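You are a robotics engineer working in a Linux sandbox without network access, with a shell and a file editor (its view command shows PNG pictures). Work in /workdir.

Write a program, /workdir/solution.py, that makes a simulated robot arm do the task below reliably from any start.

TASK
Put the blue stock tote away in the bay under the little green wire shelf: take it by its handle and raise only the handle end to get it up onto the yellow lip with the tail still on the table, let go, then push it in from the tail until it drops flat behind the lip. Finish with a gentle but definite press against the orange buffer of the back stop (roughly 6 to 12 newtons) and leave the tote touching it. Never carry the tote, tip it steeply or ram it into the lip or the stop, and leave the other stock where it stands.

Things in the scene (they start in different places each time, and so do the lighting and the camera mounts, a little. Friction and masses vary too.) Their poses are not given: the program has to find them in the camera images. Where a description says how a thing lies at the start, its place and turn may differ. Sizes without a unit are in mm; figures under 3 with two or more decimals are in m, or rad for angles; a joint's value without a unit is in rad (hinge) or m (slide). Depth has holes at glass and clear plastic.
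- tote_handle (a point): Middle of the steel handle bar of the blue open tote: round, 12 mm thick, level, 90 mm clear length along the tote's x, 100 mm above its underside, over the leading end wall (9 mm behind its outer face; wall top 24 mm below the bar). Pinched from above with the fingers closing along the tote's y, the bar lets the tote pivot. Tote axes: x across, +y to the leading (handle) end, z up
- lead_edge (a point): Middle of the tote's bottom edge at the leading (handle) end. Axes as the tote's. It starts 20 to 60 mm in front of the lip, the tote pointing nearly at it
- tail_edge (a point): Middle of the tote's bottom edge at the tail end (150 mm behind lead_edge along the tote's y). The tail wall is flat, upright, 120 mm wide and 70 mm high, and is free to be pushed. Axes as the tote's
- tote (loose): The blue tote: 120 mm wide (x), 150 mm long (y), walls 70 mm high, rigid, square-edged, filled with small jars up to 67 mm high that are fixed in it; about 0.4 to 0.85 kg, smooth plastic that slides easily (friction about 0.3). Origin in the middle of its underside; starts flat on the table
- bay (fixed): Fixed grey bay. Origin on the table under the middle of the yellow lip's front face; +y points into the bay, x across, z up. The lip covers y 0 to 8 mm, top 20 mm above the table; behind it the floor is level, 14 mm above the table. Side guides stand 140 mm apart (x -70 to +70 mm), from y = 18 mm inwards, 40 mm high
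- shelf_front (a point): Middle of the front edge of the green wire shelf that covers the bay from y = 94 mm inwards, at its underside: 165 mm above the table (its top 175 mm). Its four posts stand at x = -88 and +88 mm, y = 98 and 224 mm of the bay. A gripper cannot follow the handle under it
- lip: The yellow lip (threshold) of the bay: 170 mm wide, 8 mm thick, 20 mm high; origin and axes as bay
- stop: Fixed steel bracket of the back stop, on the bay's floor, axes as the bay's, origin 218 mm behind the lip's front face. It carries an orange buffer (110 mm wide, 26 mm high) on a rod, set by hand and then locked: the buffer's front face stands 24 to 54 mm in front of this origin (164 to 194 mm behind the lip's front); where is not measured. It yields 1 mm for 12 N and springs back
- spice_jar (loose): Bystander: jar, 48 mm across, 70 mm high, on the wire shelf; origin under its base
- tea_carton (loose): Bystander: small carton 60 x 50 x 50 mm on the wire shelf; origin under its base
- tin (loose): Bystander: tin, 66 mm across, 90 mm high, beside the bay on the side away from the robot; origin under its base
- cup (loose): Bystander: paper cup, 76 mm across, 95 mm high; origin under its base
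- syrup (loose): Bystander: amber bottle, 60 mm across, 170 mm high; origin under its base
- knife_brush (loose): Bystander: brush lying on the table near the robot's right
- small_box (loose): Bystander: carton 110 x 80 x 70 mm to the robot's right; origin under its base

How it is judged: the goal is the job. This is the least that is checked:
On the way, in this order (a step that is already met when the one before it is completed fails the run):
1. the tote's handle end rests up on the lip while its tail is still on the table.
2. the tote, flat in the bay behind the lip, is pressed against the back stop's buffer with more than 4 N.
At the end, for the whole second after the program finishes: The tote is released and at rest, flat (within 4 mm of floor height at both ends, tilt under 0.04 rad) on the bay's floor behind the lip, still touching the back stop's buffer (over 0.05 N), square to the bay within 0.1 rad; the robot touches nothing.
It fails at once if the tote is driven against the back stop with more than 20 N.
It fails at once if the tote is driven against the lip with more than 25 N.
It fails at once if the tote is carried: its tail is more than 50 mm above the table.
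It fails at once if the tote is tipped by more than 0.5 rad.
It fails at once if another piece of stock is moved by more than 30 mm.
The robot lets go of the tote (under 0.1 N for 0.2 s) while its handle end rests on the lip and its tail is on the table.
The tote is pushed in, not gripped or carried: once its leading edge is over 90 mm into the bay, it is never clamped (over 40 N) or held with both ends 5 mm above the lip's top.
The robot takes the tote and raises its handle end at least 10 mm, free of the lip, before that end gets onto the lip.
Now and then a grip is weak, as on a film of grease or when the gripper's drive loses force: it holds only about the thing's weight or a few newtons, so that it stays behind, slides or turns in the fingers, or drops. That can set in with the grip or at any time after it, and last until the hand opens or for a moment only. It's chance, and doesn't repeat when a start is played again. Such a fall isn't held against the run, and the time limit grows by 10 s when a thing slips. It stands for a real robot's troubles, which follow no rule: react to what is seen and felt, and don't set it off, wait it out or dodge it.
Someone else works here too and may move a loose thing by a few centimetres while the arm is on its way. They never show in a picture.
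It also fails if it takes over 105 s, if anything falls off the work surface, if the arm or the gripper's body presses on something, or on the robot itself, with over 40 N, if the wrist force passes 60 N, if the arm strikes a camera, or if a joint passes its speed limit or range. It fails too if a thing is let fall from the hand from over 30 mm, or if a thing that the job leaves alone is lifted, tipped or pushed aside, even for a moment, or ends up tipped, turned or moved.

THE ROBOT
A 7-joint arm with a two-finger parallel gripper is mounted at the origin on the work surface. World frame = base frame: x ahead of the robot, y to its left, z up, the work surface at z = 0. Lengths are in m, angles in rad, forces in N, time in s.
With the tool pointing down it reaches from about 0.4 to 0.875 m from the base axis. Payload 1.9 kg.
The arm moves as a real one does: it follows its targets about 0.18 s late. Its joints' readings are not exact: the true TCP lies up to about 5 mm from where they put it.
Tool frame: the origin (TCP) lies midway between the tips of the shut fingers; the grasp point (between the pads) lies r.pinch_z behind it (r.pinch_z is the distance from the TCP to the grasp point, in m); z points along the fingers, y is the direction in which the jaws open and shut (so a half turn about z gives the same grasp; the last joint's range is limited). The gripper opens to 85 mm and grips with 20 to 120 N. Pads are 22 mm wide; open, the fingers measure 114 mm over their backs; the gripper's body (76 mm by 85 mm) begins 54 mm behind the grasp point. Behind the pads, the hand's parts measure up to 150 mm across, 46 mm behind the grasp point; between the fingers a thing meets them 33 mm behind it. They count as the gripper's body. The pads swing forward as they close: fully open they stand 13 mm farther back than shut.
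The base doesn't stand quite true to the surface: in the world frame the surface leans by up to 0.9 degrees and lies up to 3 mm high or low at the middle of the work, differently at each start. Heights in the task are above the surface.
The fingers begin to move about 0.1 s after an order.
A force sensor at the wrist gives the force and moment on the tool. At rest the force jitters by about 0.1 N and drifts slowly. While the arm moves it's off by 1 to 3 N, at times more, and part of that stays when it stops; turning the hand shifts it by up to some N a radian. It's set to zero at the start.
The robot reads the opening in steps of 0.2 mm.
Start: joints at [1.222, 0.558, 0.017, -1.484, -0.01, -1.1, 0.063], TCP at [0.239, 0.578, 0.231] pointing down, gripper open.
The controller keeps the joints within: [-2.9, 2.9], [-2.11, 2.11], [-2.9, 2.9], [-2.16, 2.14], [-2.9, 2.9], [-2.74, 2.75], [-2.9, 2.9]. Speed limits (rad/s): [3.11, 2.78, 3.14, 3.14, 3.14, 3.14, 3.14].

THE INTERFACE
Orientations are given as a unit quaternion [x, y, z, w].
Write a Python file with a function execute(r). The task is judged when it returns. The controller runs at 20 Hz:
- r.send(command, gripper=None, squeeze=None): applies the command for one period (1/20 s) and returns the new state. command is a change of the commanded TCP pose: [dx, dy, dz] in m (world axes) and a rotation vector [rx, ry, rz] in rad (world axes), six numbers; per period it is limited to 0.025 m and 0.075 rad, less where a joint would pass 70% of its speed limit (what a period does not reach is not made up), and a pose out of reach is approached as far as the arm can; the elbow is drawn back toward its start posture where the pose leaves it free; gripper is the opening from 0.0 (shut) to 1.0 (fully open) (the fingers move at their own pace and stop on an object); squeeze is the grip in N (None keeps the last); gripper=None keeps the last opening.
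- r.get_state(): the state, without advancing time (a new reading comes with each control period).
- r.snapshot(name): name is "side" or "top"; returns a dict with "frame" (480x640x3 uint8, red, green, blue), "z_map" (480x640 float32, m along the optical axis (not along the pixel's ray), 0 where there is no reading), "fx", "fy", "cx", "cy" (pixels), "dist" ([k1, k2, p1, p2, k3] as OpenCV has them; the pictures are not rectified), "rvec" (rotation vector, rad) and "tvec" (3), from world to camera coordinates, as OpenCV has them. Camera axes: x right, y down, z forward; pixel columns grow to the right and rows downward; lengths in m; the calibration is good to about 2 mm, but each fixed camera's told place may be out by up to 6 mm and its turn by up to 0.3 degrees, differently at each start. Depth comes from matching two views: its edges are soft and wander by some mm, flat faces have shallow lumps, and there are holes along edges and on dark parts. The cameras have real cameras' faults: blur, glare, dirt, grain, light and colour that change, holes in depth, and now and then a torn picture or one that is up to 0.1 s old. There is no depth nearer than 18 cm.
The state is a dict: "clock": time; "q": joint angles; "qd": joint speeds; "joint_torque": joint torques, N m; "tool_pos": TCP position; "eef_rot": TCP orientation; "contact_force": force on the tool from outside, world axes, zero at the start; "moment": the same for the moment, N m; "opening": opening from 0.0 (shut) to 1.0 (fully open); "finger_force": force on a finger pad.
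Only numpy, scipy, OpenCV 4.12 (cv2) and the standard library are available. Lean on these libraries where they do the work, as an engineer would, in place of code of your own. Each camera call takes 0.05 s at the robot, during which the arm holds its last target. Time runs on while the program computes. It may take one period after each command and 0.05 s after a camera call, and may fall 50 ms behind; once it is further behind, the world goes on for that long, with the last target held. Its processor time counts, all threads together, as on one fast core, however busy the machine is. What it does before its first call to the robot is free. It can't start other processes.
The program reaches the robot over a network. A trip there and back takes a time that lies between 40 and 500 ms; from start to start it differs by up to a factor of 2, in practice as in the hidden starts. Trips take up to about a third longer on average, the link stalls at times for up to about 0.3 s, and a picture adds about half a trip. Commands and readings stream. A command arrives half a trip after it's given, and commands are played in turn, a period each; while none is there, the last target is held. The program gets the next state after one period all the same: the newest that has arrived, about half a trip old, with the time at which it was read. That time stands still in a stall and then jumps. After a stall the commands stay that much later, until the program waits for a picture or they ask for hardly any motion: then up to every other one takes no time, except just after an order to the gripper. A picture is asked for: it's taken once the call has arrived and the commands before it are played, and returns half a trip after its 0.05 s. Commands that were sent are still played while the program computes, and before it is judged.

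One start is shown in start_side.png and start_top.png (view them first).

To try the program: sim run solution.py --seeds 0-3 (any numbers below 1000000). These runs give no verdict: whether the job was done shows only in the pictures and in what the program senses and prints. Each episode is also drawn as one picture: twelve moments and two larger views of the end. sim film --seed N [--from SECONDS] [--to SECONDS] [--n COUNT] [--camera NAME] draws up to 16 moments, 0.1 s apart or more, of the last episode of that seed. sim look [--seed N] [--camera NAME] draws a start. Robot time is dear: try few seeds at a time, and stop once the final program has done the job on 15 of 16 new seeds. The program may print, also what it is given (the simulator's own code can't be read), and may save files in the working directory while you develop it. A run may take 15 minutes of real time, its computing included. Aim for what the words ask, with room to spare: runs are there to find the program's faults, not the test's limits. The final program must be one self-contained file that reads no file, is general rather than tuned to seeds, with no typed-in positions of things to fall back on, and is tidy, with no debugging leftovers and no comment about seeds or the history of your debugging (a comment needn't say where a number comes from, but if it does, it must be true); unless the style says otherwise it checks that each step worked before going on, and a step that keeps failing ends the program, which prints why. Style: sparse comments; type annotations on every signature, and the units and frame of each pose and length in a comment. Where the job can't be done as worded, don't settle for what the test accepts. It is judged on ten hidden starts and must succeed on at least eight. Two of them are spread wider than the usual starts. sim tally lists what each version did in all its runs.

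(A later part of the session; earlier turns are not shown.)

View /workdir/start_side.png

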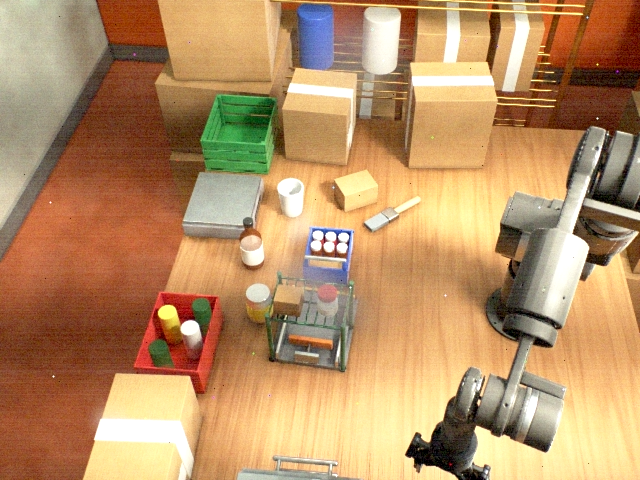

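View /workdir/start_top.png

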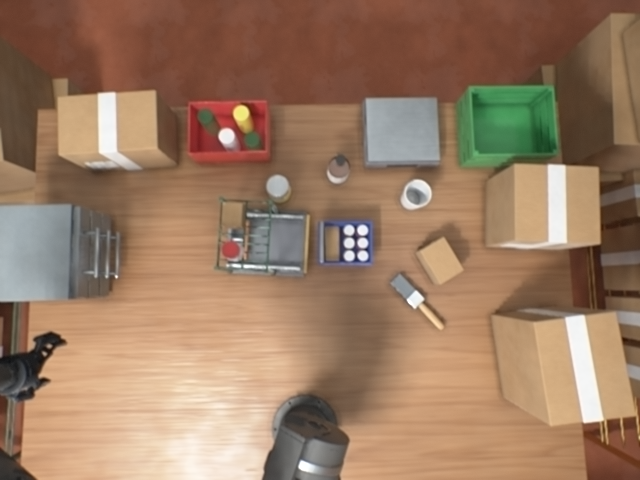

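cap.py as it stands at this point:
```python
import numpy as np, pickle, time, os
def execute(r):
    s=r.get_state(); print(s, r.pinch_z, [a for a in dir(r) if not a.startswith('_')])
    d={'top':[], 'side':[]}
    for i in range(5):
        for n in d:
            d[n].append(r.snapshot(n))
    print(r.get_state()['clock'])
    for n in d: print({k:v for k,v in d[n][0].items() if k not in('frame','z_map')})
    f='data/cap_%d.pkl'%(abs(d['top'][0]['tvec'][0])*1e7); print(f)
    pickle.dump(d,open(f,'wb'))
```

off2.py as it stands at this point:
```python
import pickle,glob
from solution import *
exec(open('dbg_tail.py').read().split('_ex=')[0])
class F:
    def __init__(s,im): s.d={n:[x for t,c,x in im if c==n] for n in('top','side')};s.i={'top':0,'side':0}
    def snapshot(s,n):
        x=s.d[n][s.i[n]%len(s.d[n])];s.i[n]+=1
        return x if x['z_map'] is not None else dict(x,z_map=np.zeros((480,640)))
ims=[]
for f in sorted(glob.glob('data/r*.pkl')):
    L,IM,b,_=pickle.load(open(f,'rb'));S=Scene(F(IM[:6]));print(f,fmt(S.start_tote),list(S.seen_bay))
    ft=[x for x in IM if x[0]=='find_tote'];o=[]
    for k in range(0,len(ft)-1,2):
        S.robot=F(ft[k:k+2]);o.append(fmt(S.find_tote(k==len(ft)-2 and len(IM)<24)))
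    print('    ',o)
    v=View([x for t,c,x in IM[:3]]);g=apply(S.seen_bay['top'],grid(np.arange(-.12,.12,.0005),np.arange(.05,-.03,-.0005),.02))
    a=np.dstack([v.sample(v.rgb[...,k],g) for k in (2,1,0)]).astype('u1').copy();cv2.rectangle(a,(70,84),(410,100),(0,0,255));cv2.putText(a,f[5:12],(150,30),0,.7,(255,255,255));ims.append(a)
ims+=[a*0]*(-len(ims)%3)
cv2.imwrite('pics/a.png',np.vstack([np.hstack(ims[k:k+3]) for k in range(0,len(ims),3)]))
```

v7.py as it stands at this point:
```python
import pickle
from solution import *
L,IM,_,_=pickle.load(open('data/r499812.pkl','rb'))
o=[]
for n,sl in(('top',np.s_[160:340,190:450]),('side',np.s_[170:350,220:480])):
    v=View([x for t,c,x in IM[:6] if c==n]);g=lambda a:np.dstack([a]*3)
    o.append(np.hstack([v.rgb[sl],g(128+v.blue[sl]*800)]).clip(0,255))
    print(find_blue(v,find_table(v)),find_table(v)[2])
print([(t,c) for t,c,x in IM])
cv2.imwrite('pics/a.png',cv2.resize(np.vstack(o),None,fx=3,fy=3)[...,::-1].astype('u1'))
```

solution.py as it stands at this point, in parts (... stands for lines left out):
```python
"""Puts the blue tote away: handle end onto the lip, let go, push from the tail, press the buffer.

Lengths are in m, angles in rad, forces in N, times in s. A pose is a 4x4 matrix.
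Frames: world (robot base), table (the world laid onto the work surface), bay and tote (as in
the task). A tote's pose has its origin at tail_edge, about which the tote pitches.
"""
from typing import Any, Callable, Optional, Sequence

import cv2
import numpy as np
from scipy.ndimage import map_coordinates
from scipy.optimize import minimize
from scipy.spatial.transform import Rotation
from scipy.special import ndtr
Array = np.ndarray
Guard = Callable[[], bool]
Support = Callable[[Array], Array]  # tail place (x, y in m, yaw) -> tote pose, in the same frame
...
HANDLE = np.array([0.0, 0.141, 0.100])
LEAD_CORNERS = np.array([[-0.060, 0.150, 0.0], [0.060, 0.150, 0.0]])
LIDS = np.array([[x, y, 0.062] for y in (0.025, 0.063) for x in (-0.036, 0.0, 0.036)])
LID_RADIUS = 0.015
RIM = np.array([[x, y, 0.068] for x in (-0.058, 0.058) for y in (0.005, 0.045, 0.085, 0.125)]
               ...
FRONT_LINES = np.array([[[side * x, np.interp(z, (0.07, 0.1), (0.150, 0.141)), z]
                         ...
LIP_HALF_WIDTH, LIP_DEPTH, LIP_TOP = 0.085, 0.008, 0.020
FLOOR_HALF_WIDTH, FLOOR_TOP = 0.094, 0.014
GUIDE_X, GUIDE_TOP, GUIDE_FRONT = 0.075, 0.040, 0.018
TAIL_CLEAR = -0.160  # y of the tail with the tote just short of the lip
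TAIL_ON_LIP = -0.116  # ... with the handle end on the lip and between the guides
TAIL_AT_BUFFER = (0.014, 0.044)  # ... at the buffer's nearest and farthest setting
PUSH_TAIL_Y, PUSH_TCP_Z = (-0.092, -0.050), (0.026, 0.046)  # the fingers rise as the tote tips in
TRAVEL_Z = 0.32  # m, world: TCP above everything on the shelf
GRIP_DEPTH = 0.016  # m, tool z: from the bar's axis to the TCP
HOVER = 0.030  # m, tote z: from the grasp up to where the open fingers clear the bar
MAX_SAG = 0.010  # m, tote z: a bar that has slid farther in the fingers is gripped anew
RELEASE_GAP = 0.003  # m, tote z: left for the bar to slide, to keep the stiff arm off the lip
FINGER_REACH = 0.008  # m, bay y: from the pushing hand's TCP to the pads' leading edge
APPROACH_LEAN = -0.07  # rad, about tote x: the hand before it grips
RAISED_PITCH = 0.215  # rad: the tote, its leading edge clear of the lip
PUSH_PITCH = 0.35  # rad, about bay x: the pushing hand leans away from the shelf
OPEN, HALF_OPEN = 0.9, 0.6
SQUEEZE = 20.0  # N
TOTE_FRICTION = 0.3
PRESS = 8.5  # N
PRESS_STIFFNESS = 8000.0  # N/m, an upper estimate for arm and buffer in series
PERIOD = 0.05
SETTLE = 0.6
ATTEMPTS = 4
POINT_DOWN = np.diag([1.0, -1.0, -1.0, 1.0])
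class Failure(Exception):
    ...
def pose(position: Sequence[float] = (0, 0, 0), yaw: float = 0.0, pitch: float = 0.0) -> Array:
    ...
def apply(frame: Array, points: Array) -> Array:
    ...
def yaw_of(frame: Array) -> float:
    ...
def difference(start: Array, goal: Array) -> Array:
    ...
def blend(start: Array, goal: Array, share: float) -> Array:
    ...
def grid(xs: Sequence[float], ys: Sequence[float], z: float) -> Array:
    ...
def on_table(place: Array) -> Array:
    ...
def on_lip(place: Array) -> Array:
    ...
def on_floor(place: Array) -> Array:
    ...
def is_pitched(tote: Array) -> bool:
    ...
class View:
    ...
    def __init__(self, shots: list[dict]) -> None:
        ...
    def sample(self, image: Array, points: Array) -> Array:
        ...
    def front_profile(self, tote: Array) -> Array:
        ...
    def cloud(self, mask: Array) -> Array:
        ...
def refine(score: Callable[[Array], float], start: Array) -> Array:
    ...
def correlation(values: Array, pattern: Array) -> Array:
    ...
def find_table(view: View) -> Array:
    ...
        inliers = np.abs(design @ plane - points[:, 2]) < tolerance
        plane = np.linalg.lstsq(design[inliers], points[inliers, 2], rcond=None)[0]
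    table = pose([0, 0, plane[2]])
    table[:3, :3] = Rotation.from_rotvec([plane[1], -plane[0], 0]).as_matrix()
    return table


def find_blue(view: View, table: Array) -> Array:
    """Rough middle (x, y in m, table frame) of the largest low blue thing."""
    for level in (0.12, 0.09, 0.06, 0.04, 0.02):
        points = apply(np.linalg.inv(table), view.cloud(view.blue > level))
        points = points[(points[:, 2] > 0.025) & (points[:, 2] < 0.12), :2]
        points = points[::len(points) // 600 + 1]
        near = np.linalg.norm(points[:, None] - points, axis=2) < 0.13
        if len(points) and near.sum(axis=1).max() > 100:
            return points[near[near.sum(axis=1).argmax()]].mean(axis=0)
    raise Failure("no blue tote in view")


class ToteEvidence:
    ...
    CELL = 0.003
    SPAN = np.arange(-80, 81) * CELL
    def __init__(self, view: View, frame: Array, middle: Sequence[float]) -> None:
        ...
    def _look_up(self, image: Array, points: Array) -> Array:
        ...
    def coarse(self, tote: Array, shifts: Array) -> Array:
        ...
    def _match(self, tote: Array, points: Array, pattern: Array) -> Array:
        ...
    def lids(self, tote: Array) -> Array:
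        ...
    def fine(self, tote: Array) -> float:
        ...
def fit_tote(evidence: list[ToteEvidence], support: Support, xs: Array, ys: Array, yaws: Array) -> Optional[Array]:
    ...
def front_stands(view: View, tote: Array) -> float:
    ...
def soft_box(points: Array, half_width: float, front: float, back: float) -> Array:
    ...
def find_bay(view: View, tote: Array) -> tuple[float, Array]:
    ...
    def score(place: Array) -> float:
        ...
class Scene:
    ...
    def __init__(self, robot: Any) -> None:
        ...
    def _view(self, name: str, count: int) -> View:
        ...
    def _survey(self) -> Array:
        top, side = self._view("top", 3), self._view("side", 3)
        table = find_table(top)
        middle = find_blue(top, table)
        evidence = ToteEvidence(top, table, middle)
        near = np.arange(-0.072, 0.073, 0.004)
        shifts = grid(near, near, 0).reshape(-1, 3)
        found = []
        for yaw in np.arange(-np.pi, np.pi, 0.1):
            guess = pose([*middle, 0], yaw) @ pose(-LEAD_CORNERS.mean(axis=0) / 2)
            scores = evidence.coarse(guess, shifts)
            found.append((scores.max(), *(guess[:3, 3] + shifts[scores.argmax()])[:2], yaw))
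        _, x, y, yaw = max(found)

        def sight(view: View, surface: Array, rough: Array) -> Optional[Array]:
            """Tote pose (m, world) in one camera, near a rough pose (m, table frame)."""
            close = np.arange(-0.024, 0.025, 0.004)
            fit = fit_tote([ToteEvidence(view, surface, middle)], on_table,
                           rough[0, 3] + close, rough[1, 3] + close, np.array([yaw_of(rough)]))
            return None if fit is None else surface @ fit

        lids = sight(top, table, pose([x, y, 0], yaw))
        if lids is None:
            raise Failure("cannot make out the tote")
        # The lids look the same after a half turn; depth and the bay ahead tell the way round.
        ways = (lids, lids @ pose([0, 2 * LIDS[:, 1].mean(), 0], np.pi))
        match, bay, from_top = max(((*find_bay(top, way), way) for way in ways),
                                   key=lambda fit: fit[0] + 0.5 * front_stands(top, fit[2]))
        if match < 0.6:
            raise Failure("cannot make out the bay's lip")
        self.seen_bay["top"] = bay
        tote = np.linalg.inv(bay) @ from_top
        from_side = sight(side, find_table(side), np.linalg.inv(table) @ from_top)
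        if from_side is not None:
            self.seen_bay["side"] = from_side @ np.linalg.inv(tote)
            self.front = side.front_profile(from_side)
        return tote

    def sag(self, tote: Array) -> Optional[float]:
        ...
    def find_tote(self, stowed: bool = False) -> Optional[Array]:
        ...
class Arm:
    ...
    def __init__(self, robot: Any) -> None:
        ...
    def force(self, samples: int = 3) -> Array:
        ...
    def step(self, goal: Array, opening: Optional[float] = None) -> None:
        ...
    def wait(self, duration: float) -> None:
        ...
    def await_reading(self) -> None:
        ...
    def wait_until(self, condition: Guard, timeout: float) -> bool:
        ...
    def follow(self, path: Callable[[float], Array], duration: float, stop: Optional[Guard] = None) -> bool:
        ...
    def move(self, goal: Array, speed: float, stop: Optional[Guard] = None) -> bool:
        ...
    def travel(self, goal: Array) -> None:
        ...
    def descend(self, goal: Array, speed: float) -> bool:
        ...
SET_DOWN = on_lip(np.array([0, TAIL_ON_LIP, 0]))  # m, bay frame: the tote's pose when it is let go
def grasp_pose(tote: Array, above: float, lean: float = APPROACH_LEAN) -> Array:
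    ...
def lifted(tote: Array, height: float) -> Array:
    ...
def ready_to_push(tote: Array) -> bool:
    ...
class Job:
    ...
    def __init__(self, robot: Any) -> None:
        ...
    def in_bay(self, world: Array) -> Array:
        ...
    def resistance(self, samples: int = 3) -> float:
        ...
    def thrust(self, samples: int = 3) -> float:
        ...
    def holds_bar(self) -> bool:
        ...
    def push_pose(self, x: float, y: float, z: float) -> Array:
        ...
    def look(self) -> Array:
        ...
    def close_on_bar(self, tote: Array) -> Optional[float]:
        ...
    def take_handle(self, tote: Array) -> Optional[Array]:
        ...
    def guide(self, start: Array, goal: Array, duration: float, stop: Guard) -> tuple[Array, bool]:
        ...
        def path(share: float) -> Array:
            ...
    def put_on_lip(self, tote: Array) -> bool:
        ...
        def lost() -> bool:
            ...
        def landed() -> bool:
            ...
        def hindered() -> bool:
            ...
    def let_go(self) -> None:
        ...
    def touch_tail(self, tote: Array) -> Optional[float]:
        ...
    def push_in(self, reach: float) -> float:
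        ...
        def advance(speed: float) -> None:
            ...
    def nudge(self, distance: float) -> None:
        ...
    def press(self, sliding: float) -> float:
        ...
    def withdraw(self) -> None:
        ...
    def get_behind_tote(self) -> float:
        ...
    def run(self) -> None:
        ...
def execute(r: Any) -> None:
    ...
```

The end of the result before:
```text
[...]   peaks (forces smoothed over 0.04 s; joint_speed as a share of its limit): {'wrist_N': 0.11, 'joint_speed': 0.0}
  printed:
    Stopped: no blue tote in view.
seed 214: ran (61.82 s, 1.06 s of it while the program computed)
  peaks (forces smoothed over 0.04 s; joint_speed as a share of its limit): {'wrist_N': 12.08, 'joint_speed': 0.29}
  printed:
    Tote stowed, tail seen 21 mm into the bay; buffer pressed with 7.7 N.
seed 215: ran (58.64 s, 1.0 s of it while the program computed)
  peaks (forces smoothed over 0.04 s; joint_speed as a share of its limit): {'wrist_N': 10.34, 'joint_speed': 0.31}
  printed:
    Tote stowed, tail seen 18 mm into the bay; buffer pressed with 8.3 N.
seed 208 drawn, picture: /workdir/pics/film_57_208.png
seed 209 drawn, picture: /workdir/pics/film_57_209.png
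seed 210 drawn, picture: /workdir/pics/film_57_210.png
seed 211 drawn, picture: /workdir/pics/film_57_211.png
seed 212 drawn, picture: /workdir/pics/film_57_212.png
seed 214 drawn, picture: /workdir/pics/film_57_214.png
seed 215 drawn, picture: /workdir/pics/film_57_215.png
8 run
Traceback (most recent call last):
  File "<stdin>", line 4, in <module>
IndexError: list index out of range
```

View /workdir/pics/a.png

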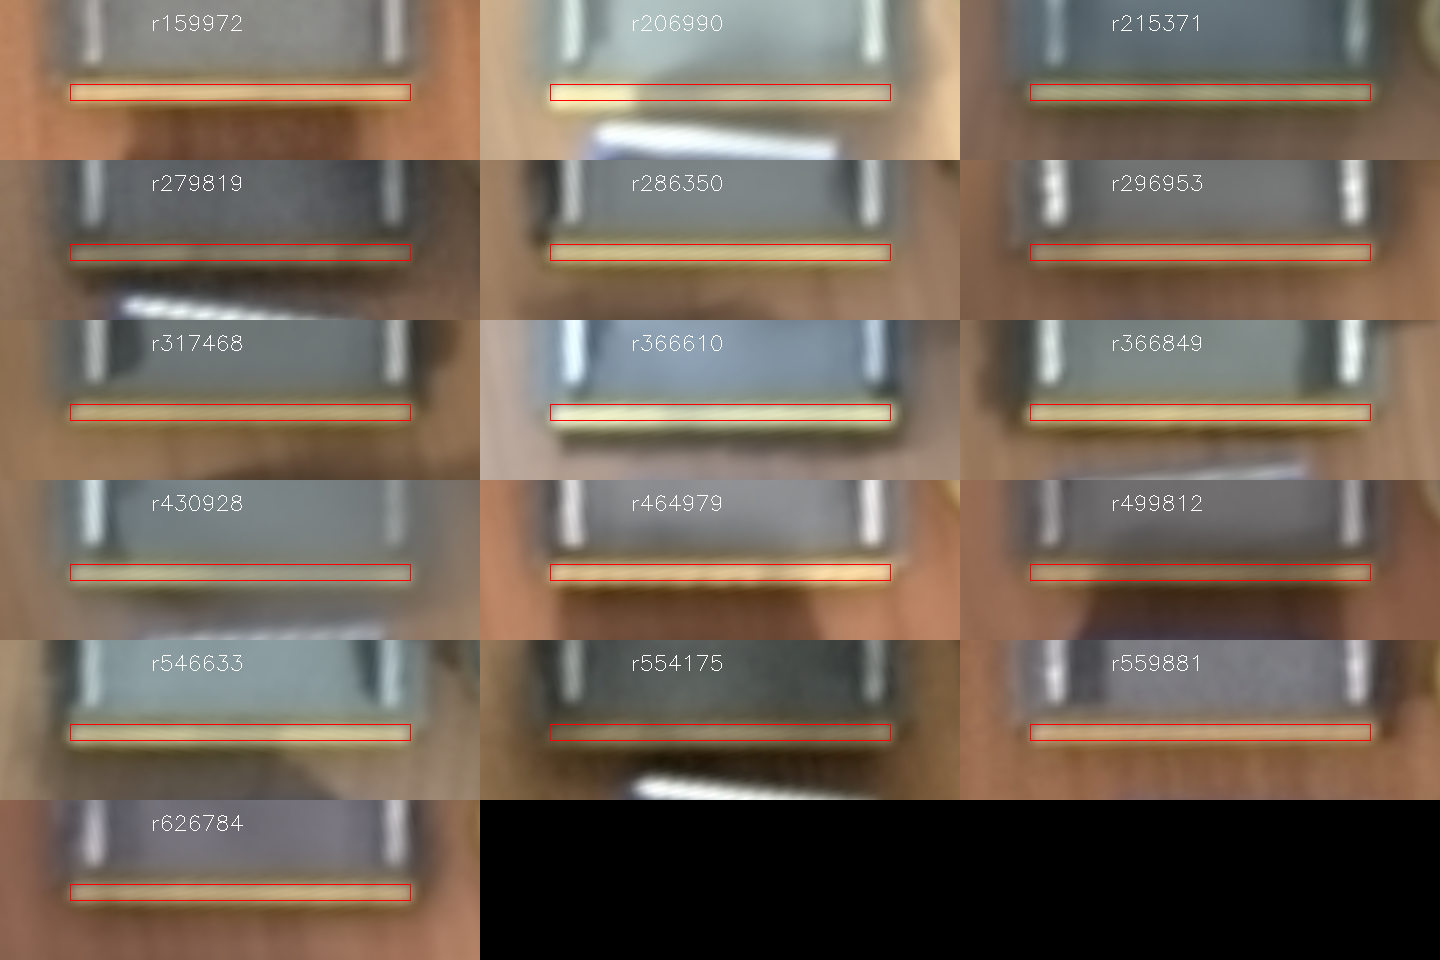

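```bash
cd /workdir; sim run cap.py --seeds 213 | grep pkl; mv data/cap_*.pkl data/s213.pkl; python3 - <<'E'
import cv2,glob,numpy as np,pickle
from solution import *
d=pickle.load(open('data/s213.pkl','rb'));V={n:View(d[n][:3]) for n in d}
for n,v in V.items():
    T=find_table(v)
    for l in(.06,.02,0,-.02):
        p=apply(np.linalg.inv(T),v.cloud(v.blue>l));p=p[(p[:,2]>.025)&(p[:,2]<.12)];print(n,l,len(p),len(p) and np.median(p,0))
print(find_blue(V['side'],find_table(V['side'])))
o=[]
f=lambda x,w=300:cv2.resize(x,(w,240),interpolation=cv2.INTER_CUBIC)
for s in range(200,216):
    if s==213: t=np.hstack([f(V['side'].rgb[170:370,200:450]),f(V['top'].rgb[180:320,250:425]),f(V['top'].rgb,330)])[...,::-1].astype('u1').copy()
    else:
        a=cv2.imread(glob.glob(f'pics/film_*_{s}.png')[0]);t=np.hstack([f(a[60:180,85:235]),f(a[510:630,985:1135]),a[770:1010,150:480]])
    cv2.putText(t,str(s),(5,20),0,.7,(255,255,255),2);o.append(t)
cv2.imwrite('pics/a.png',np.hstack([np.vstack(o[:8]),np.vstack(o[8:])]))
E
```

View /workdir/pics/a.png

```text
    data/cap_680471.pkl
top 0.06 0 0
top 0.02 48 [0.46074065 0.04062232 0.03175914]
top 0 143 [0.46622527 0.01768473 0.03438603]
top -0.02 1025 [ 0.81387357 -0.20737859  0.05914428]
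side 0.06 946 [0.50889719 0.11110564 0.05054357]
side 0.02 1104 [0.51196434 0.10913097 0.05003354]
side 0 2958 [0.55536438 0.11446017 0.05538992]
side -0.02 5307 [0.59673275 0.03132492 0.05788673]
[0.51398191 0.07939873]
```

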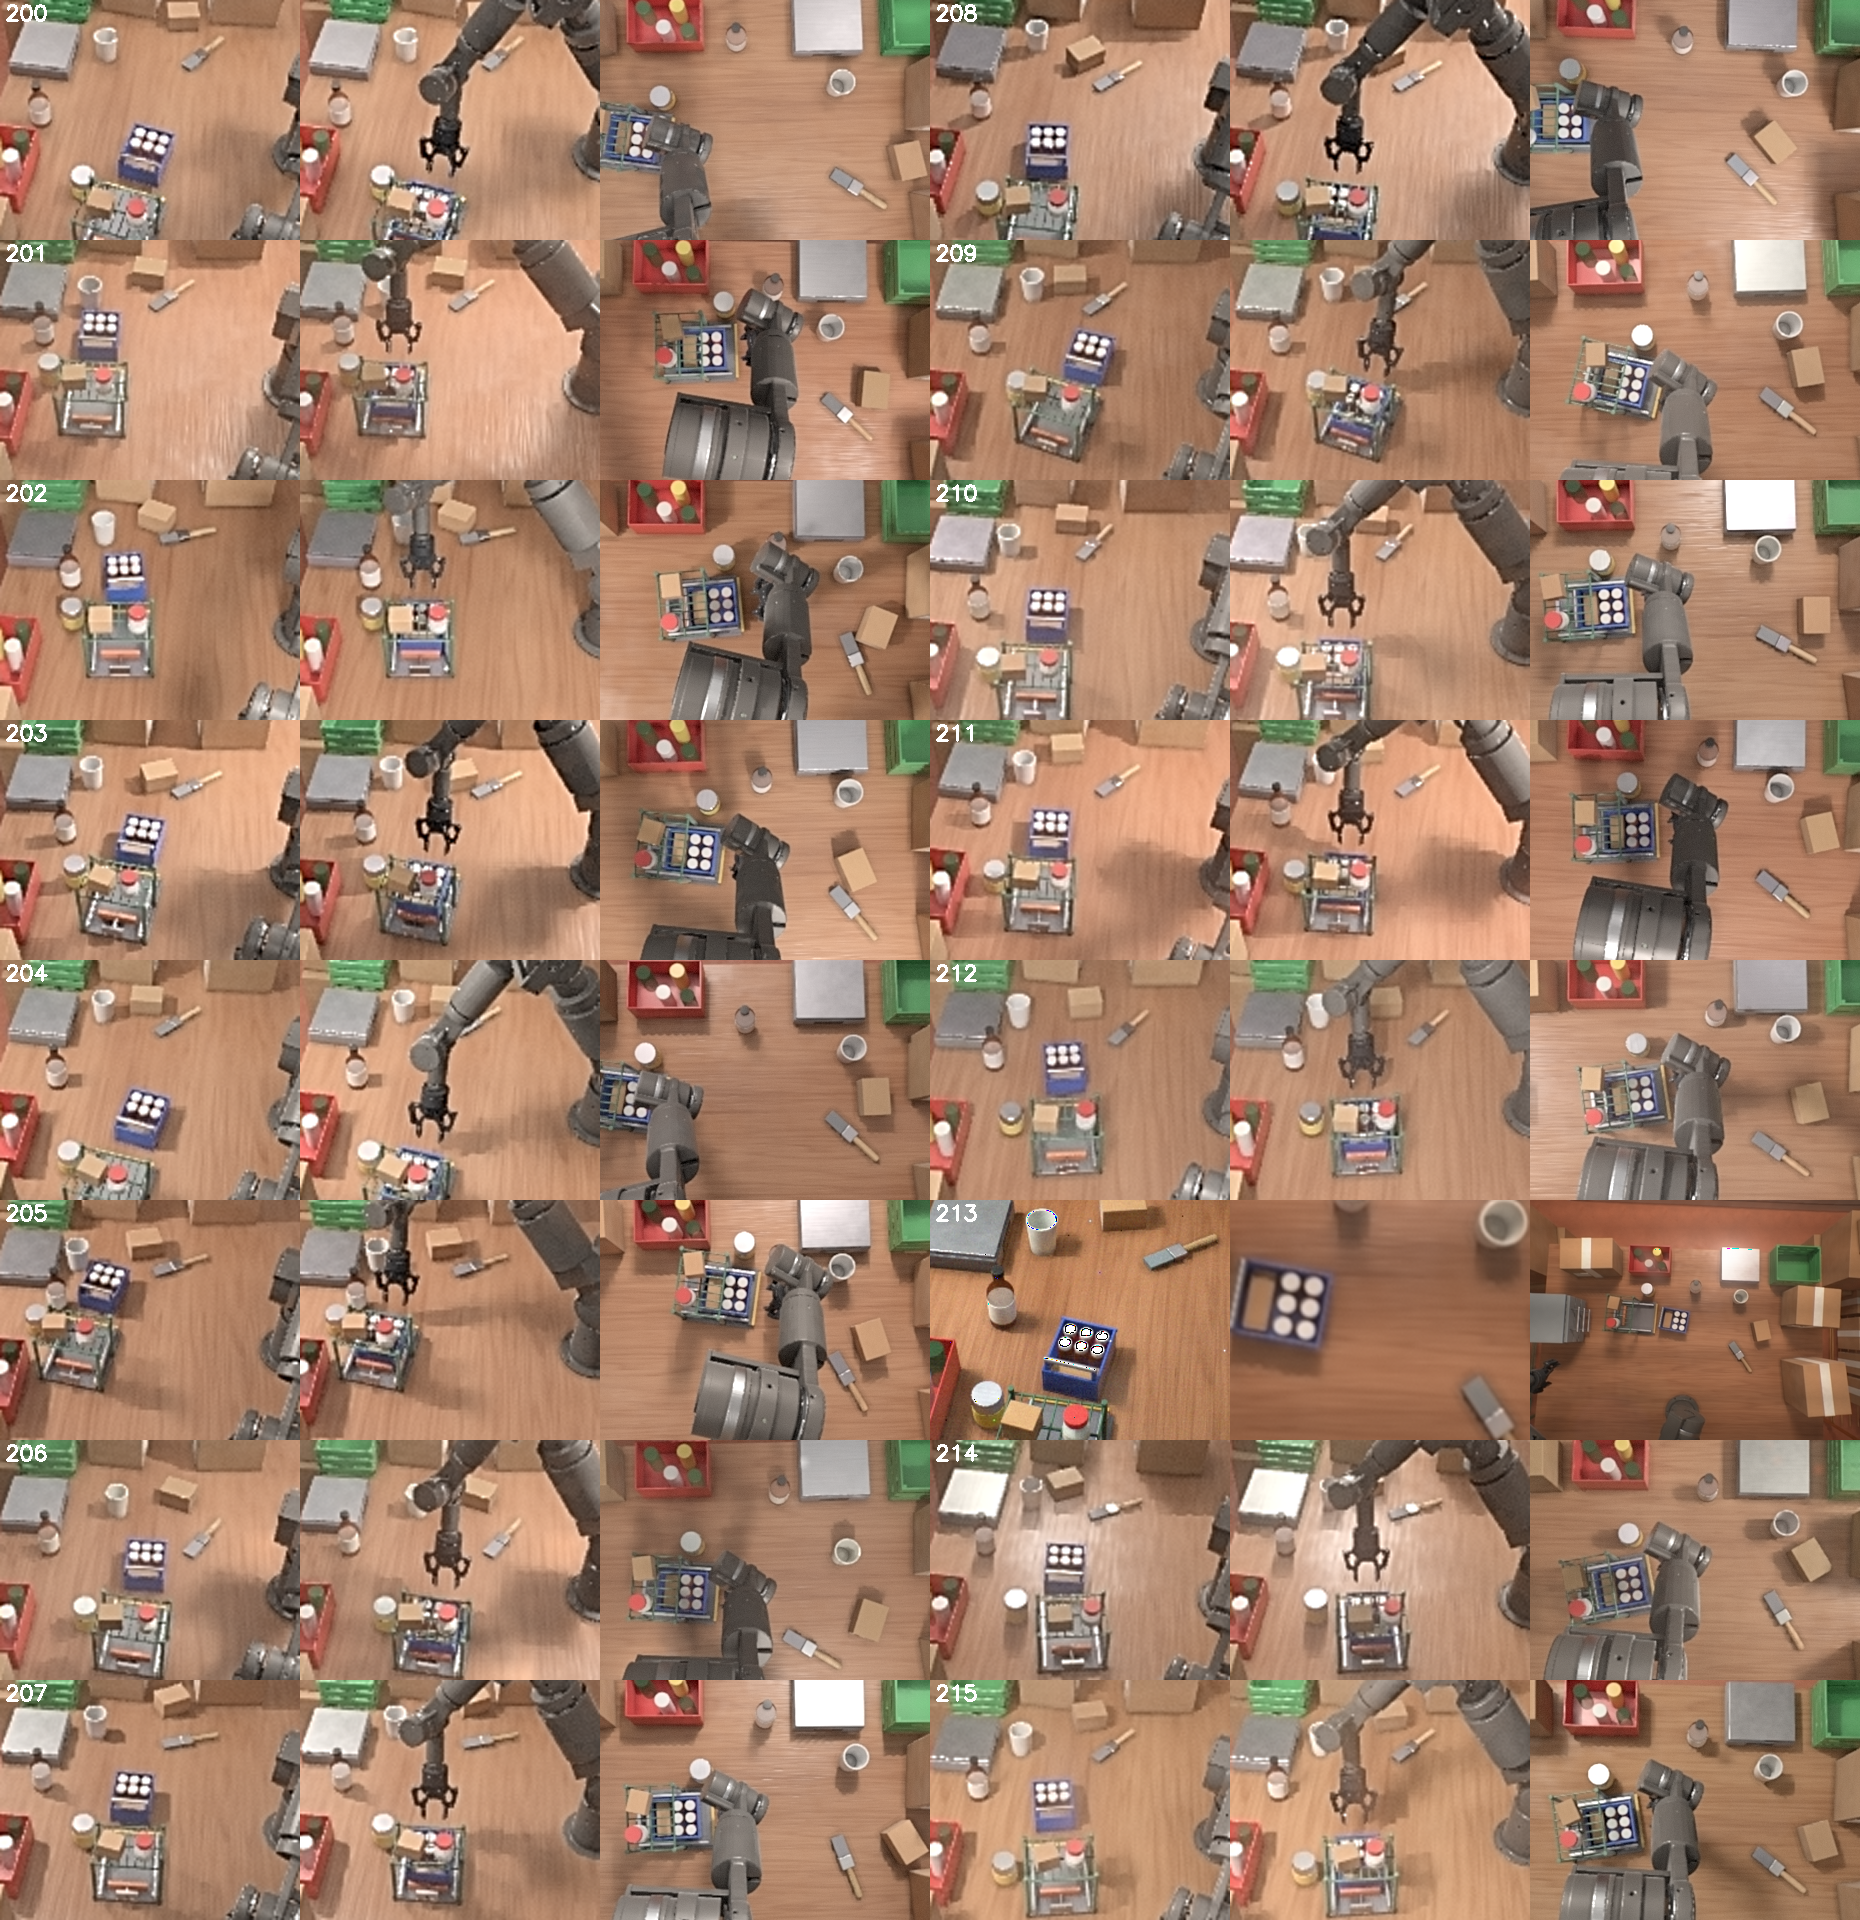

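```bash
cd /workdir; python3 - <<'E'
s=open('solution.py').read()
i=s.index("def find_blue(");j=s.index('    raise Failure("no blue')
s=s[:i]+'''def find_blue(views: Sequence[View], table: Array) -> Array:
    """Rough middle (x, y in m, table frame) of the largest low blue thing, from the bluest view of it."""
    for level, view in product((0.12, 0.09, 0.06, 0.04, 0.02, 0.0), views):
'''+s[s.index("        points = apply(np.linalg.inv(table), view.cloud(view.blue"):j]+s[j:]
s=s.replace("from typing","from itertools import product\nfrom typing").replace("find_blue(top, table)","find_blue((top, side), table)").replace("np.arange(-0.072, 0.073, 0.004)","np.arange(-0.1, 0.101, 0.004)")
open('solution.py','w').write(s)
E
python3 off2.py | grep pkl; sim run solution.py --seeds 213,216-218; sim film --seed 205 --from 22 --to 40 --n 6
```

```text
data/r159972.pkl x10.0 y-208.4 yaw0.084 p0.000 ['top', 'side']
data/r206990.pkl x-16.7 y-174.1 yaw-0.088 p0.000 ['top', 'side']
data/r215371.pkl x-6.3 y-193.8 yaw-0.017 p0.000 ['top', 'side']
data/r279819.pkl x-20.4 y-171.8 yaw-0.114 p-0.000 ['top', 'side']
data/r286350.pkl x-1.1 y-204.0 yaw-0.037 p0.000 ['top', 'side']
data/r296953.pkl x6.3 y-189.1 yaw-0.077 p0.000 ['top', 'side']
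data/r317468.pkl x-1.5 y-194.9 yaw-0.079 p0.000 ['top', 'side']
data/r366610.pkl x3.8 y-192.5 yaw-0.059 p-0.000 ['top', 'side']
data/r366849.pkl x-0.1 y-175.3 yaw0.080 p0.000 ['top', 'side']
data/r430928.pkl x13.9 y-174.5 yaw0.051 p0.000 ['top', 'side']
data/r464979.pkl x-9.8 y-200.4 yaw-0.087 p0.000 ['top', 'side']
data/r499812.pkl x-5.3 y-180.4 yaw-0.021 p-0.000 ['top', 'side']
data/r546633.pkl x8.2 y-188.7 yaw0.055 p0.000 ['top', 'side']
data/r554175.pkl x-4.0 y-181.1 yaw-0.105 p-0.000 ['top', 'side']
data/r559881.pkl x14.6 y-185.1 yaw-0.037 p0.000 ['top', 'side']
data/r626784.pkl x7.0 y-204.9 yaw0.080 p-0.000 ['top', 'side']
seed 213: ran (60.95 s, 1.15 s of it while the program computed)
  peaks (forces smoothed over 0.04 s; joint_speed as a share of its limit): {'wrist_N': 12.66, 'joint_speed': 0.3}
  printed:
    Tote stowed, tail seen 17 mm into the bay; buffer pressed with 8.8 N.
seed 216: ran (62.97 s, 1.24 s of it while the program computed)
  peaks (forces smoothed over 0.04 s; joint_speed as a share of its limit): {'wrist_N': 11.4, 'joint_speed': 0.31}
  printed:
    Tote stowed, tail seen 28 mm into the bay; buffer pressed with 8.5 N.
seed 217: ran (94.83 s, 2.32 s of it while the program computed)
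  peaks (forces smoothed over 0.04 s; joint_speed as a share of its limit): {'wrist_N': 11.77, 'joint_speed': 0.3}
  printed:
    The handle slipped.
    The handle slipped.
    Tote stowed, tail seen 43 mm into the bay; buffer pressed with 7.8 N.
seed 218: ran (68.98 s, 1.2 s of it while the program computed)
  peaks (forces smoothed over 0.04 s; joint_speed as a share of its limit): {'wrist_N': 11.09, 'joint_speed': 0.31}
  printed:
    Tote stowed, tail seen 36 mm into the bay; buffer pressed with 7.7 N.
seed 213 drawn, picture: /workdir/pics/film_62_213.png
seed 216 drawn, picture: /workdir/pics/film_62_216.png
seed 217 drawn, picture: /workdir/pics/film_62_217.png
seed 218 drawn, picture: /workdir/pics/film_62_218.png
4 run
picture: /workdir/pics/part_1_205.png
```

View /workdir/pics/part_1_205.png

View /workdir/pics/film_62_217.png

```bash
cd /workdir; mkdir -p dev; for f in *.py o.txt; do [ $f = solution.py ] || mv $f dev/; done; grep -niE 'DBG|seed|pickle|open\(' solution.py; awk 'length>120' solution.py; python3 - <<'E'
import ast,re
s=open('solution.py').read();t=ast.parse(s)
print([n.name for n in ast.walk(t) if isinstance(n,ast.FunctionDef) and (n.returns is None or any(a.annotation is None and a.arg!='self' for a in n.args.args))])
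print([w for w in set(re.findall(r'\b[A-Z_]{4,}\b',s)+re.findall(r'def (\w+)',s)) if len(re.findall(r'\b'+w+r'\b',s))<2])
E
sim tally
```

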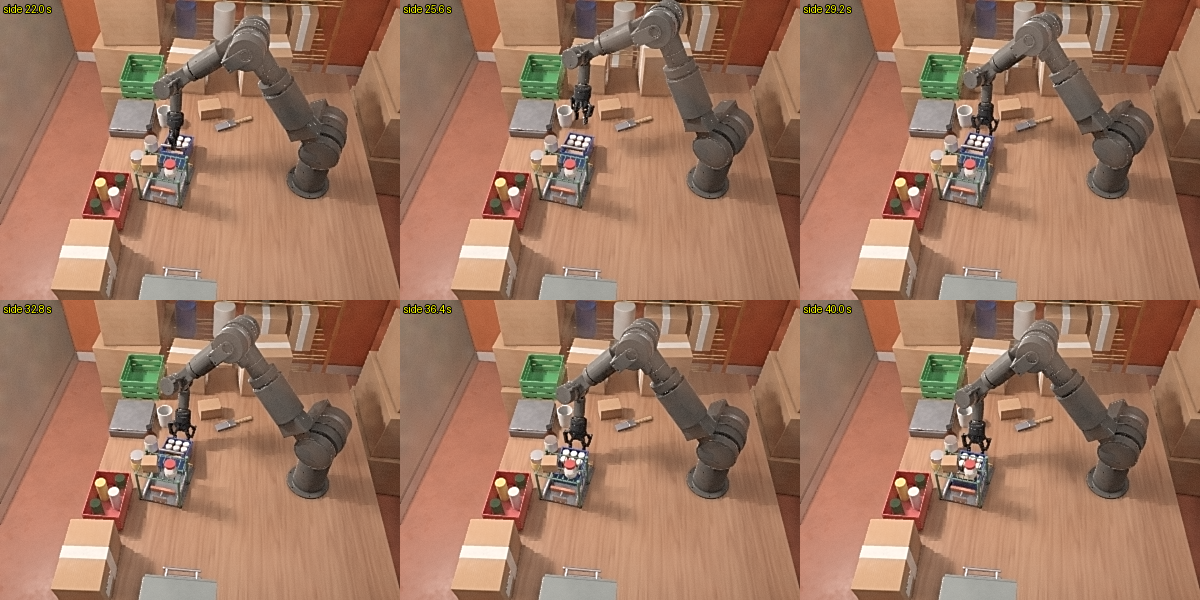

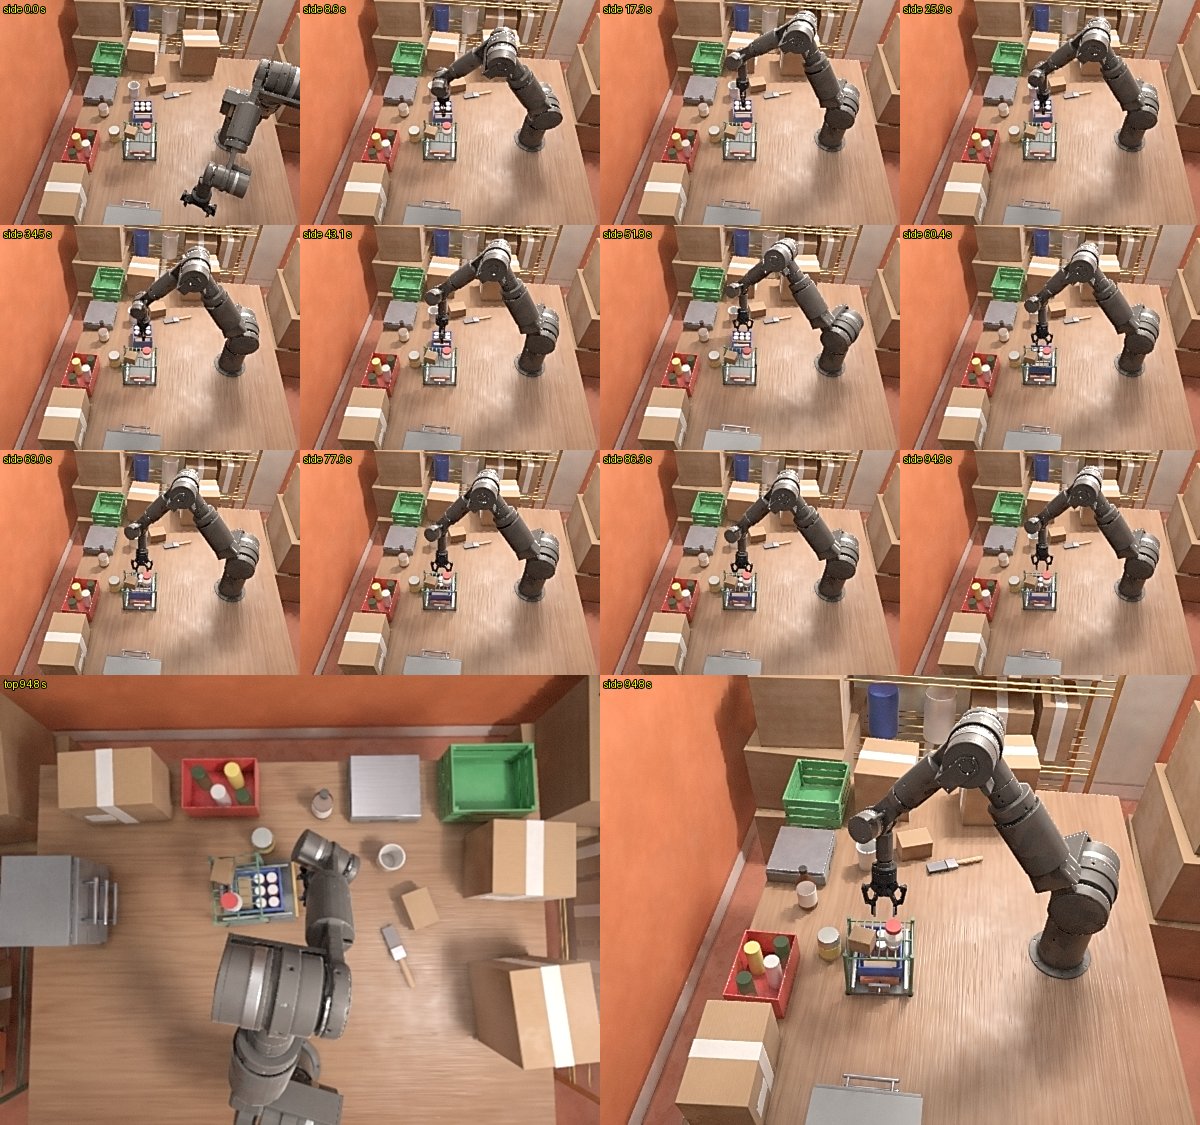

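```text
[]
['execute']
versions 1-5: 21 runs
version 6, dbg.py: 4 runs, on seeds 4,7,11-12; peak wrist force 13 N, highest fall 0 mm, largest shift of a thing to be left alone 0 mm
version 7, inj1.py: 1 runs, on seeds 16; peak wrist force 1 N, highest fall 0 mm, largest shift of a thing to be left alone 0 mm
version 8, inj2.py: 1 runs, on seeds 12; peak wrist force 2 N, highest fall 0 mm, largest shift of a thing to be left alone 0 mm
version 9, dbg.py: 1 runs, on seeds 11; peak wrist force 2 N, highest fall 0 mm, largest shift of a thing to be left alone 0 mm
version 10, inj1.py: 1 runs, on seeds 16; peak wrist force 12 N, highest fall 3 mm, largest shift of a thing to be left alone 0 mm
version 11, inj2.py: 1 runs, on seeds 12; peak wrist force 11 N, highest fall 1 mm, largest shift of a thing to be left alone 0 mm
version 12, dbg.py: 1 runs, on seeds 11; peak wrist force 13 N, highest fall 0 mm, largest shift of a thing to be left alone 0 mm
version 13, solution.py: 8 runs, on seeds 100-107; peak wrist force 14 N, highest fall 1 mm, largest shift of a thing to be left alone 0 mm
version 14, dbg.py: 2 runs, on seeds 103-104; peak wrist force 12 N, highest fall 0 mm, largest shift of a thing to be left alone 0 mm
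version 15, dbg.py: 1 runs, on seeds 104; peak wrist force 10 N, highest fall 0 mm, largest shift of a thing to be left alone 0 mm
version 16, solution.py: 16 runs, on seeds 200-215; peak wrist force 14 N, highest fall 0 mm, largest shift of a thing to be left alone 0 mm
version 17, solution.py as it stands: 4 runs, on seeds 213,216-218; peak wrist force 13 N, highest fall 0 mm, largest shift of a thing to be left alone 0 mm
```

```bash
cd /workdir; sim run solution.py --seeds 219-225 | grep -v -e drawn -e printed: | tee dev/o.txt; grep -q -i stopped dev/o.txt || sim run solution.py --seeds 226-231 | grep -v -e drawn -e printed:; sim tally | tail -1; python3 - <<'E'
import cv2,glob,numpy as np
o=[]
for s in range(216,232):
    g=glob.glob(f'pics/film_*_{s}.png')
    t=cv2.resize(cv2.imread(g[0])[780:990,110:410],None,fx=1.5,fy=1.5) if g else np.zeros((315,450,3),'u1');cv2.putText(t,str(s),(5,20),0,.7,(255,255,255),2);o.append(t)
cv2.imwrite('pics/final.png',np.vstack([np.hstack(o[k:k+4]) for k in range(0,16,4)]))
E
```

View /workdir/pics/final.png

```text
seed 219: ran (81.83 s, 1.74 s of it while the program computed)
  peaks (forces smoothed over 0.04 s; joint_speed as a share of its limit): {'wrist_N': 11.57, 'joint_speed': 0.3}
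    The handle slipped.
    Tote stowed, tail seen 43 mm into the bay; buffer pressed with 8.2 N.
seed 220: ran (61.34 s, 1.11 s of it while the program computed)
  peaks (forces smoothed over 0.04 s; joint_speed as a share of its limit): {'wrist_N': 10.25, 'joint_speed': 0.29}
    Tote stowed, tail seen 25 mm into the bay; buffer pressed with 8.3 N.
seed 221: ran (66.78 s, 1.3 s of it while the program computed)
  peaks (forces smoothed over 0.04 s; joint_speed as a share of its limit): {'wrist_N': 9.39, 'joint_speed': 0.3}
    Tote stowed, tail seen 33 mm into the bay; buffer pressed with 7.9 N.
seed 222: ran (63.58 s, 1.1 s of it while the program computed)
  peaks (forces smoothed over 0.04 s; joint_speed as a share of its limit): {'wrist_N': 11.39, 'joint_speed': 0.29}
    Tote stowed, tail seen 23 mm into the bay; buffer pressed with 7.6 N.
seed 223: ran (68.48 s, 1.2 s of it while the program computed)
  peaks (forces smoothed over 0.04 s; joint_speed as a share of its limit): {'wrist_N': 14.27, 'joint_speed': 0.31}
    Tote stowed, tail seen 31 mm into the bay; buffer pressed with 9.8 N.
seed 224: ran (64.92 s, 1.09 s of it while the program computed)
  peaks (forces smoothed over 0.04 s; joint_speed as a share of its limit): {'wrist_N': 10.67, 'joint_speed': 0.31}
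    Tote stowed, tail seen 30 mm into the bay; buffer pressed with 7.8 N.
seed 225: ran (53.67 s, 1.17 s of it while the program computed)
  peaks (forces smoothed over 0.04 s; joint_speed as a share of its limit): {'wrist_N': 11.58, 'joint_speed': 0.32}
    Tote stowed, tail seen 16 mm into the bay; buffer pressed with 7.9 N.
7 run
seed 226: ran (72.45 s, 1.15 s of it while the program computed)
  peaks (forces smoothed over 0.04 s; joint_speed as a share of its limit): {'wrist_N': 16.75, 'joint_speed': 0.31}
    Tote stowed, tail seen 37 mm into the bay; buffer pressed with 10.2 N.
seed 227: ran (62.42 s, 1.11 s of it while the program computed)
  peaks (forces smoothed over 0.04 s; joint_speed as a share of its limit): {'wrist_N': 10.7, 'joint_speed': 0.31}
    Tote stowed, tail seen 27 mm into the bay; buffer pressed with 8.3 N.
seed 228: ran (58.16 s, 1.13 s of it while the program computed)
  peaks (forces smoothed over 0.04 s; joint_speed as a share of its limit): {'wrist_N': 9.14, 'joint_speed': 0.31}
    Tote stowed, tail seen 22 mm into the bay; buffer pressed with 7.6 N.
seed 229: ran (69.79 s, 1.01 s of it while the program computed)
  peaks (forces smoothed over 0.04 s; joint_speed as a share of its limit): {'wrist_N': 14.51, 'joint_speed': 0.32}
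    Tote stowed, tail seen 34 mm into the bay; buffer pressed with 9.6 N.
seed 230: ran (69.63 s, 1.11 s of it while the program computed)
  peaks (forces smoothed over 0.04 s; joint_speed as a share of its limit): {'wrist_N': 9.81, 'joint_speed': 0.3}
    Tote stowed, tail seen 35 mm into the bay; buffer pressed with 7.8 N.
seed 231: ran (67.47 s, 1.34 s of it while the program computed)
  peaks (forces smoothed over 0.04 s; joint_speed as a share of its limit): {'wrist_N': 14.05, 'joint_speed': 0.32}
    Tote stowed, tail seen 33 mm into the bay; buffer pressed with 8.8 N.
6 run
version 17, solution.py as it stands: 17 runs, on seeds 213,216-231; peak wrist force 17 N, highest fall 0 mm, largest shift of a thing to be left alone 0 mm
```

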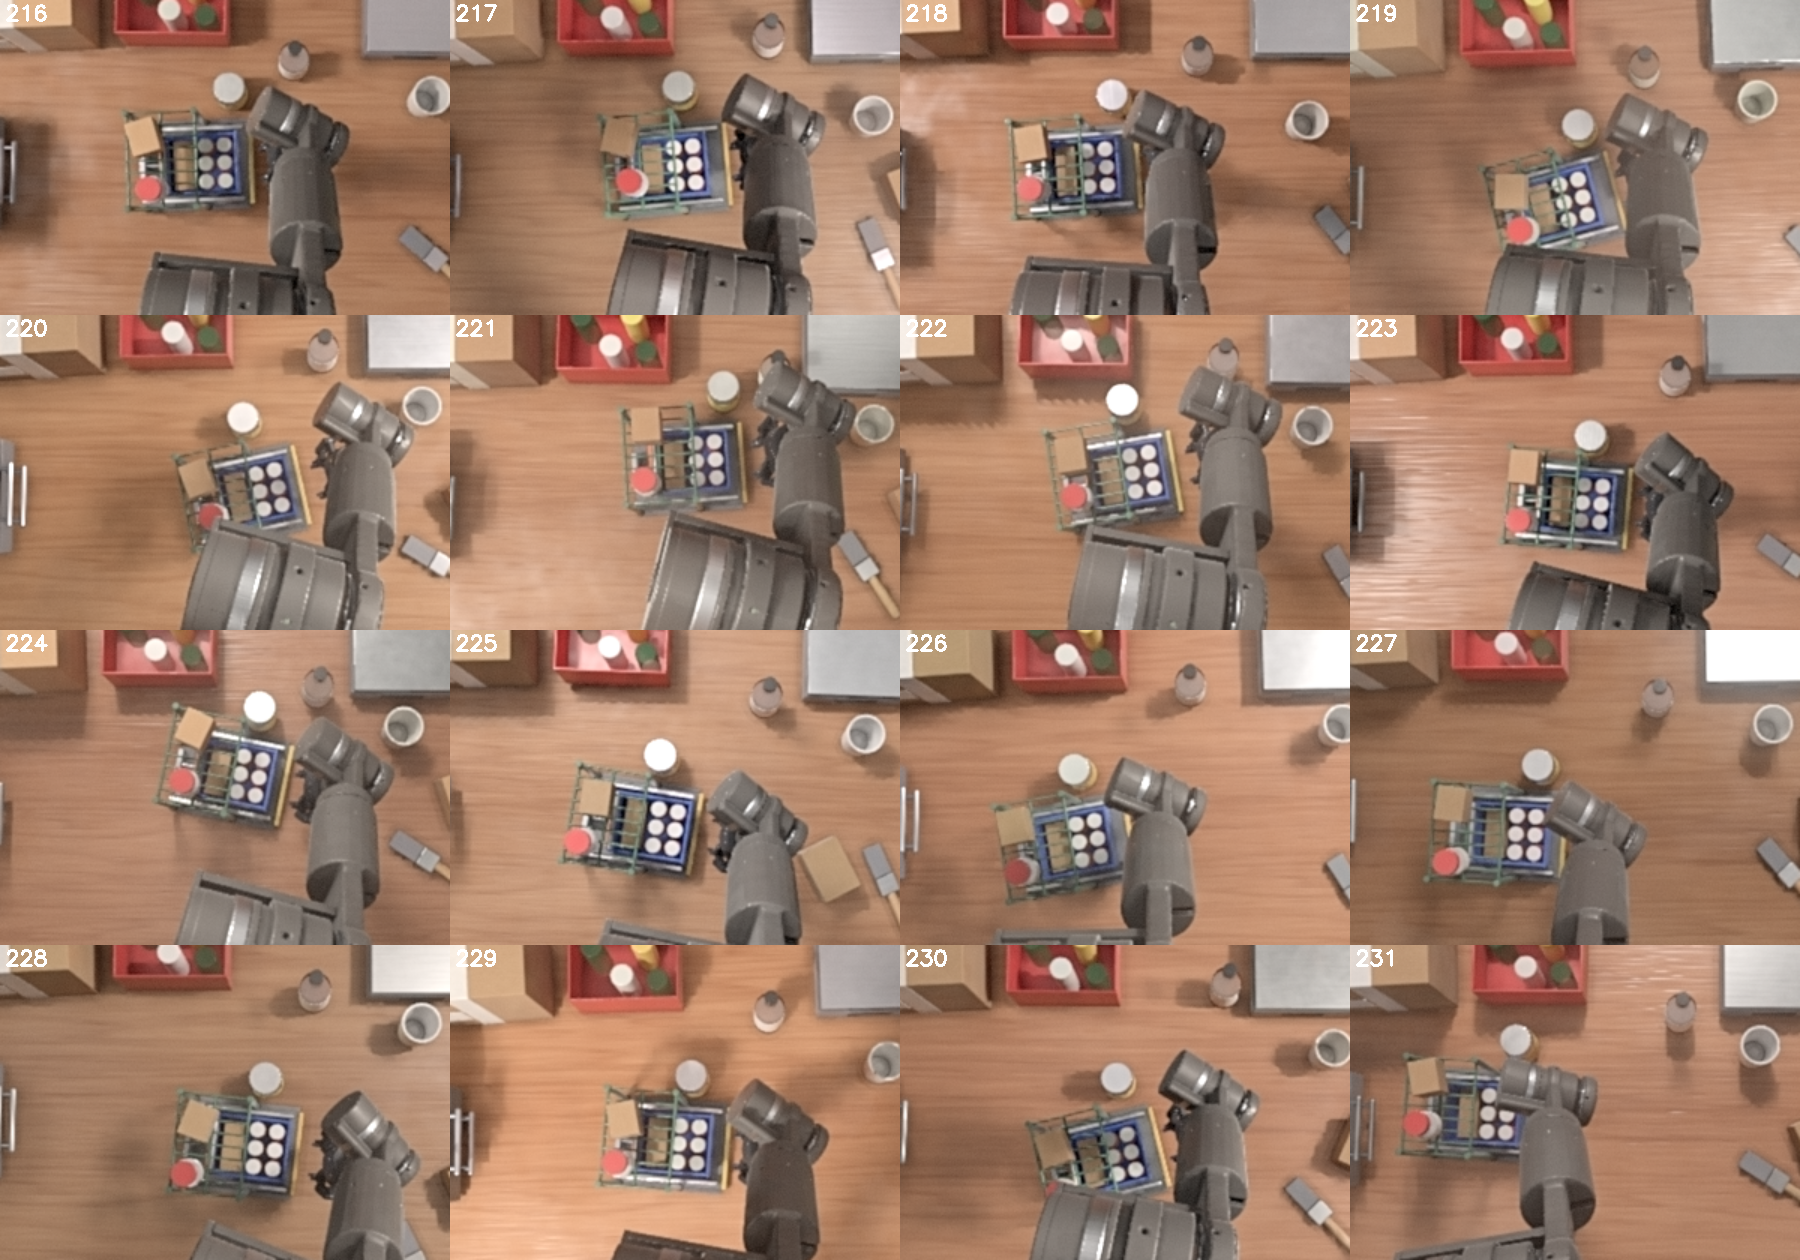

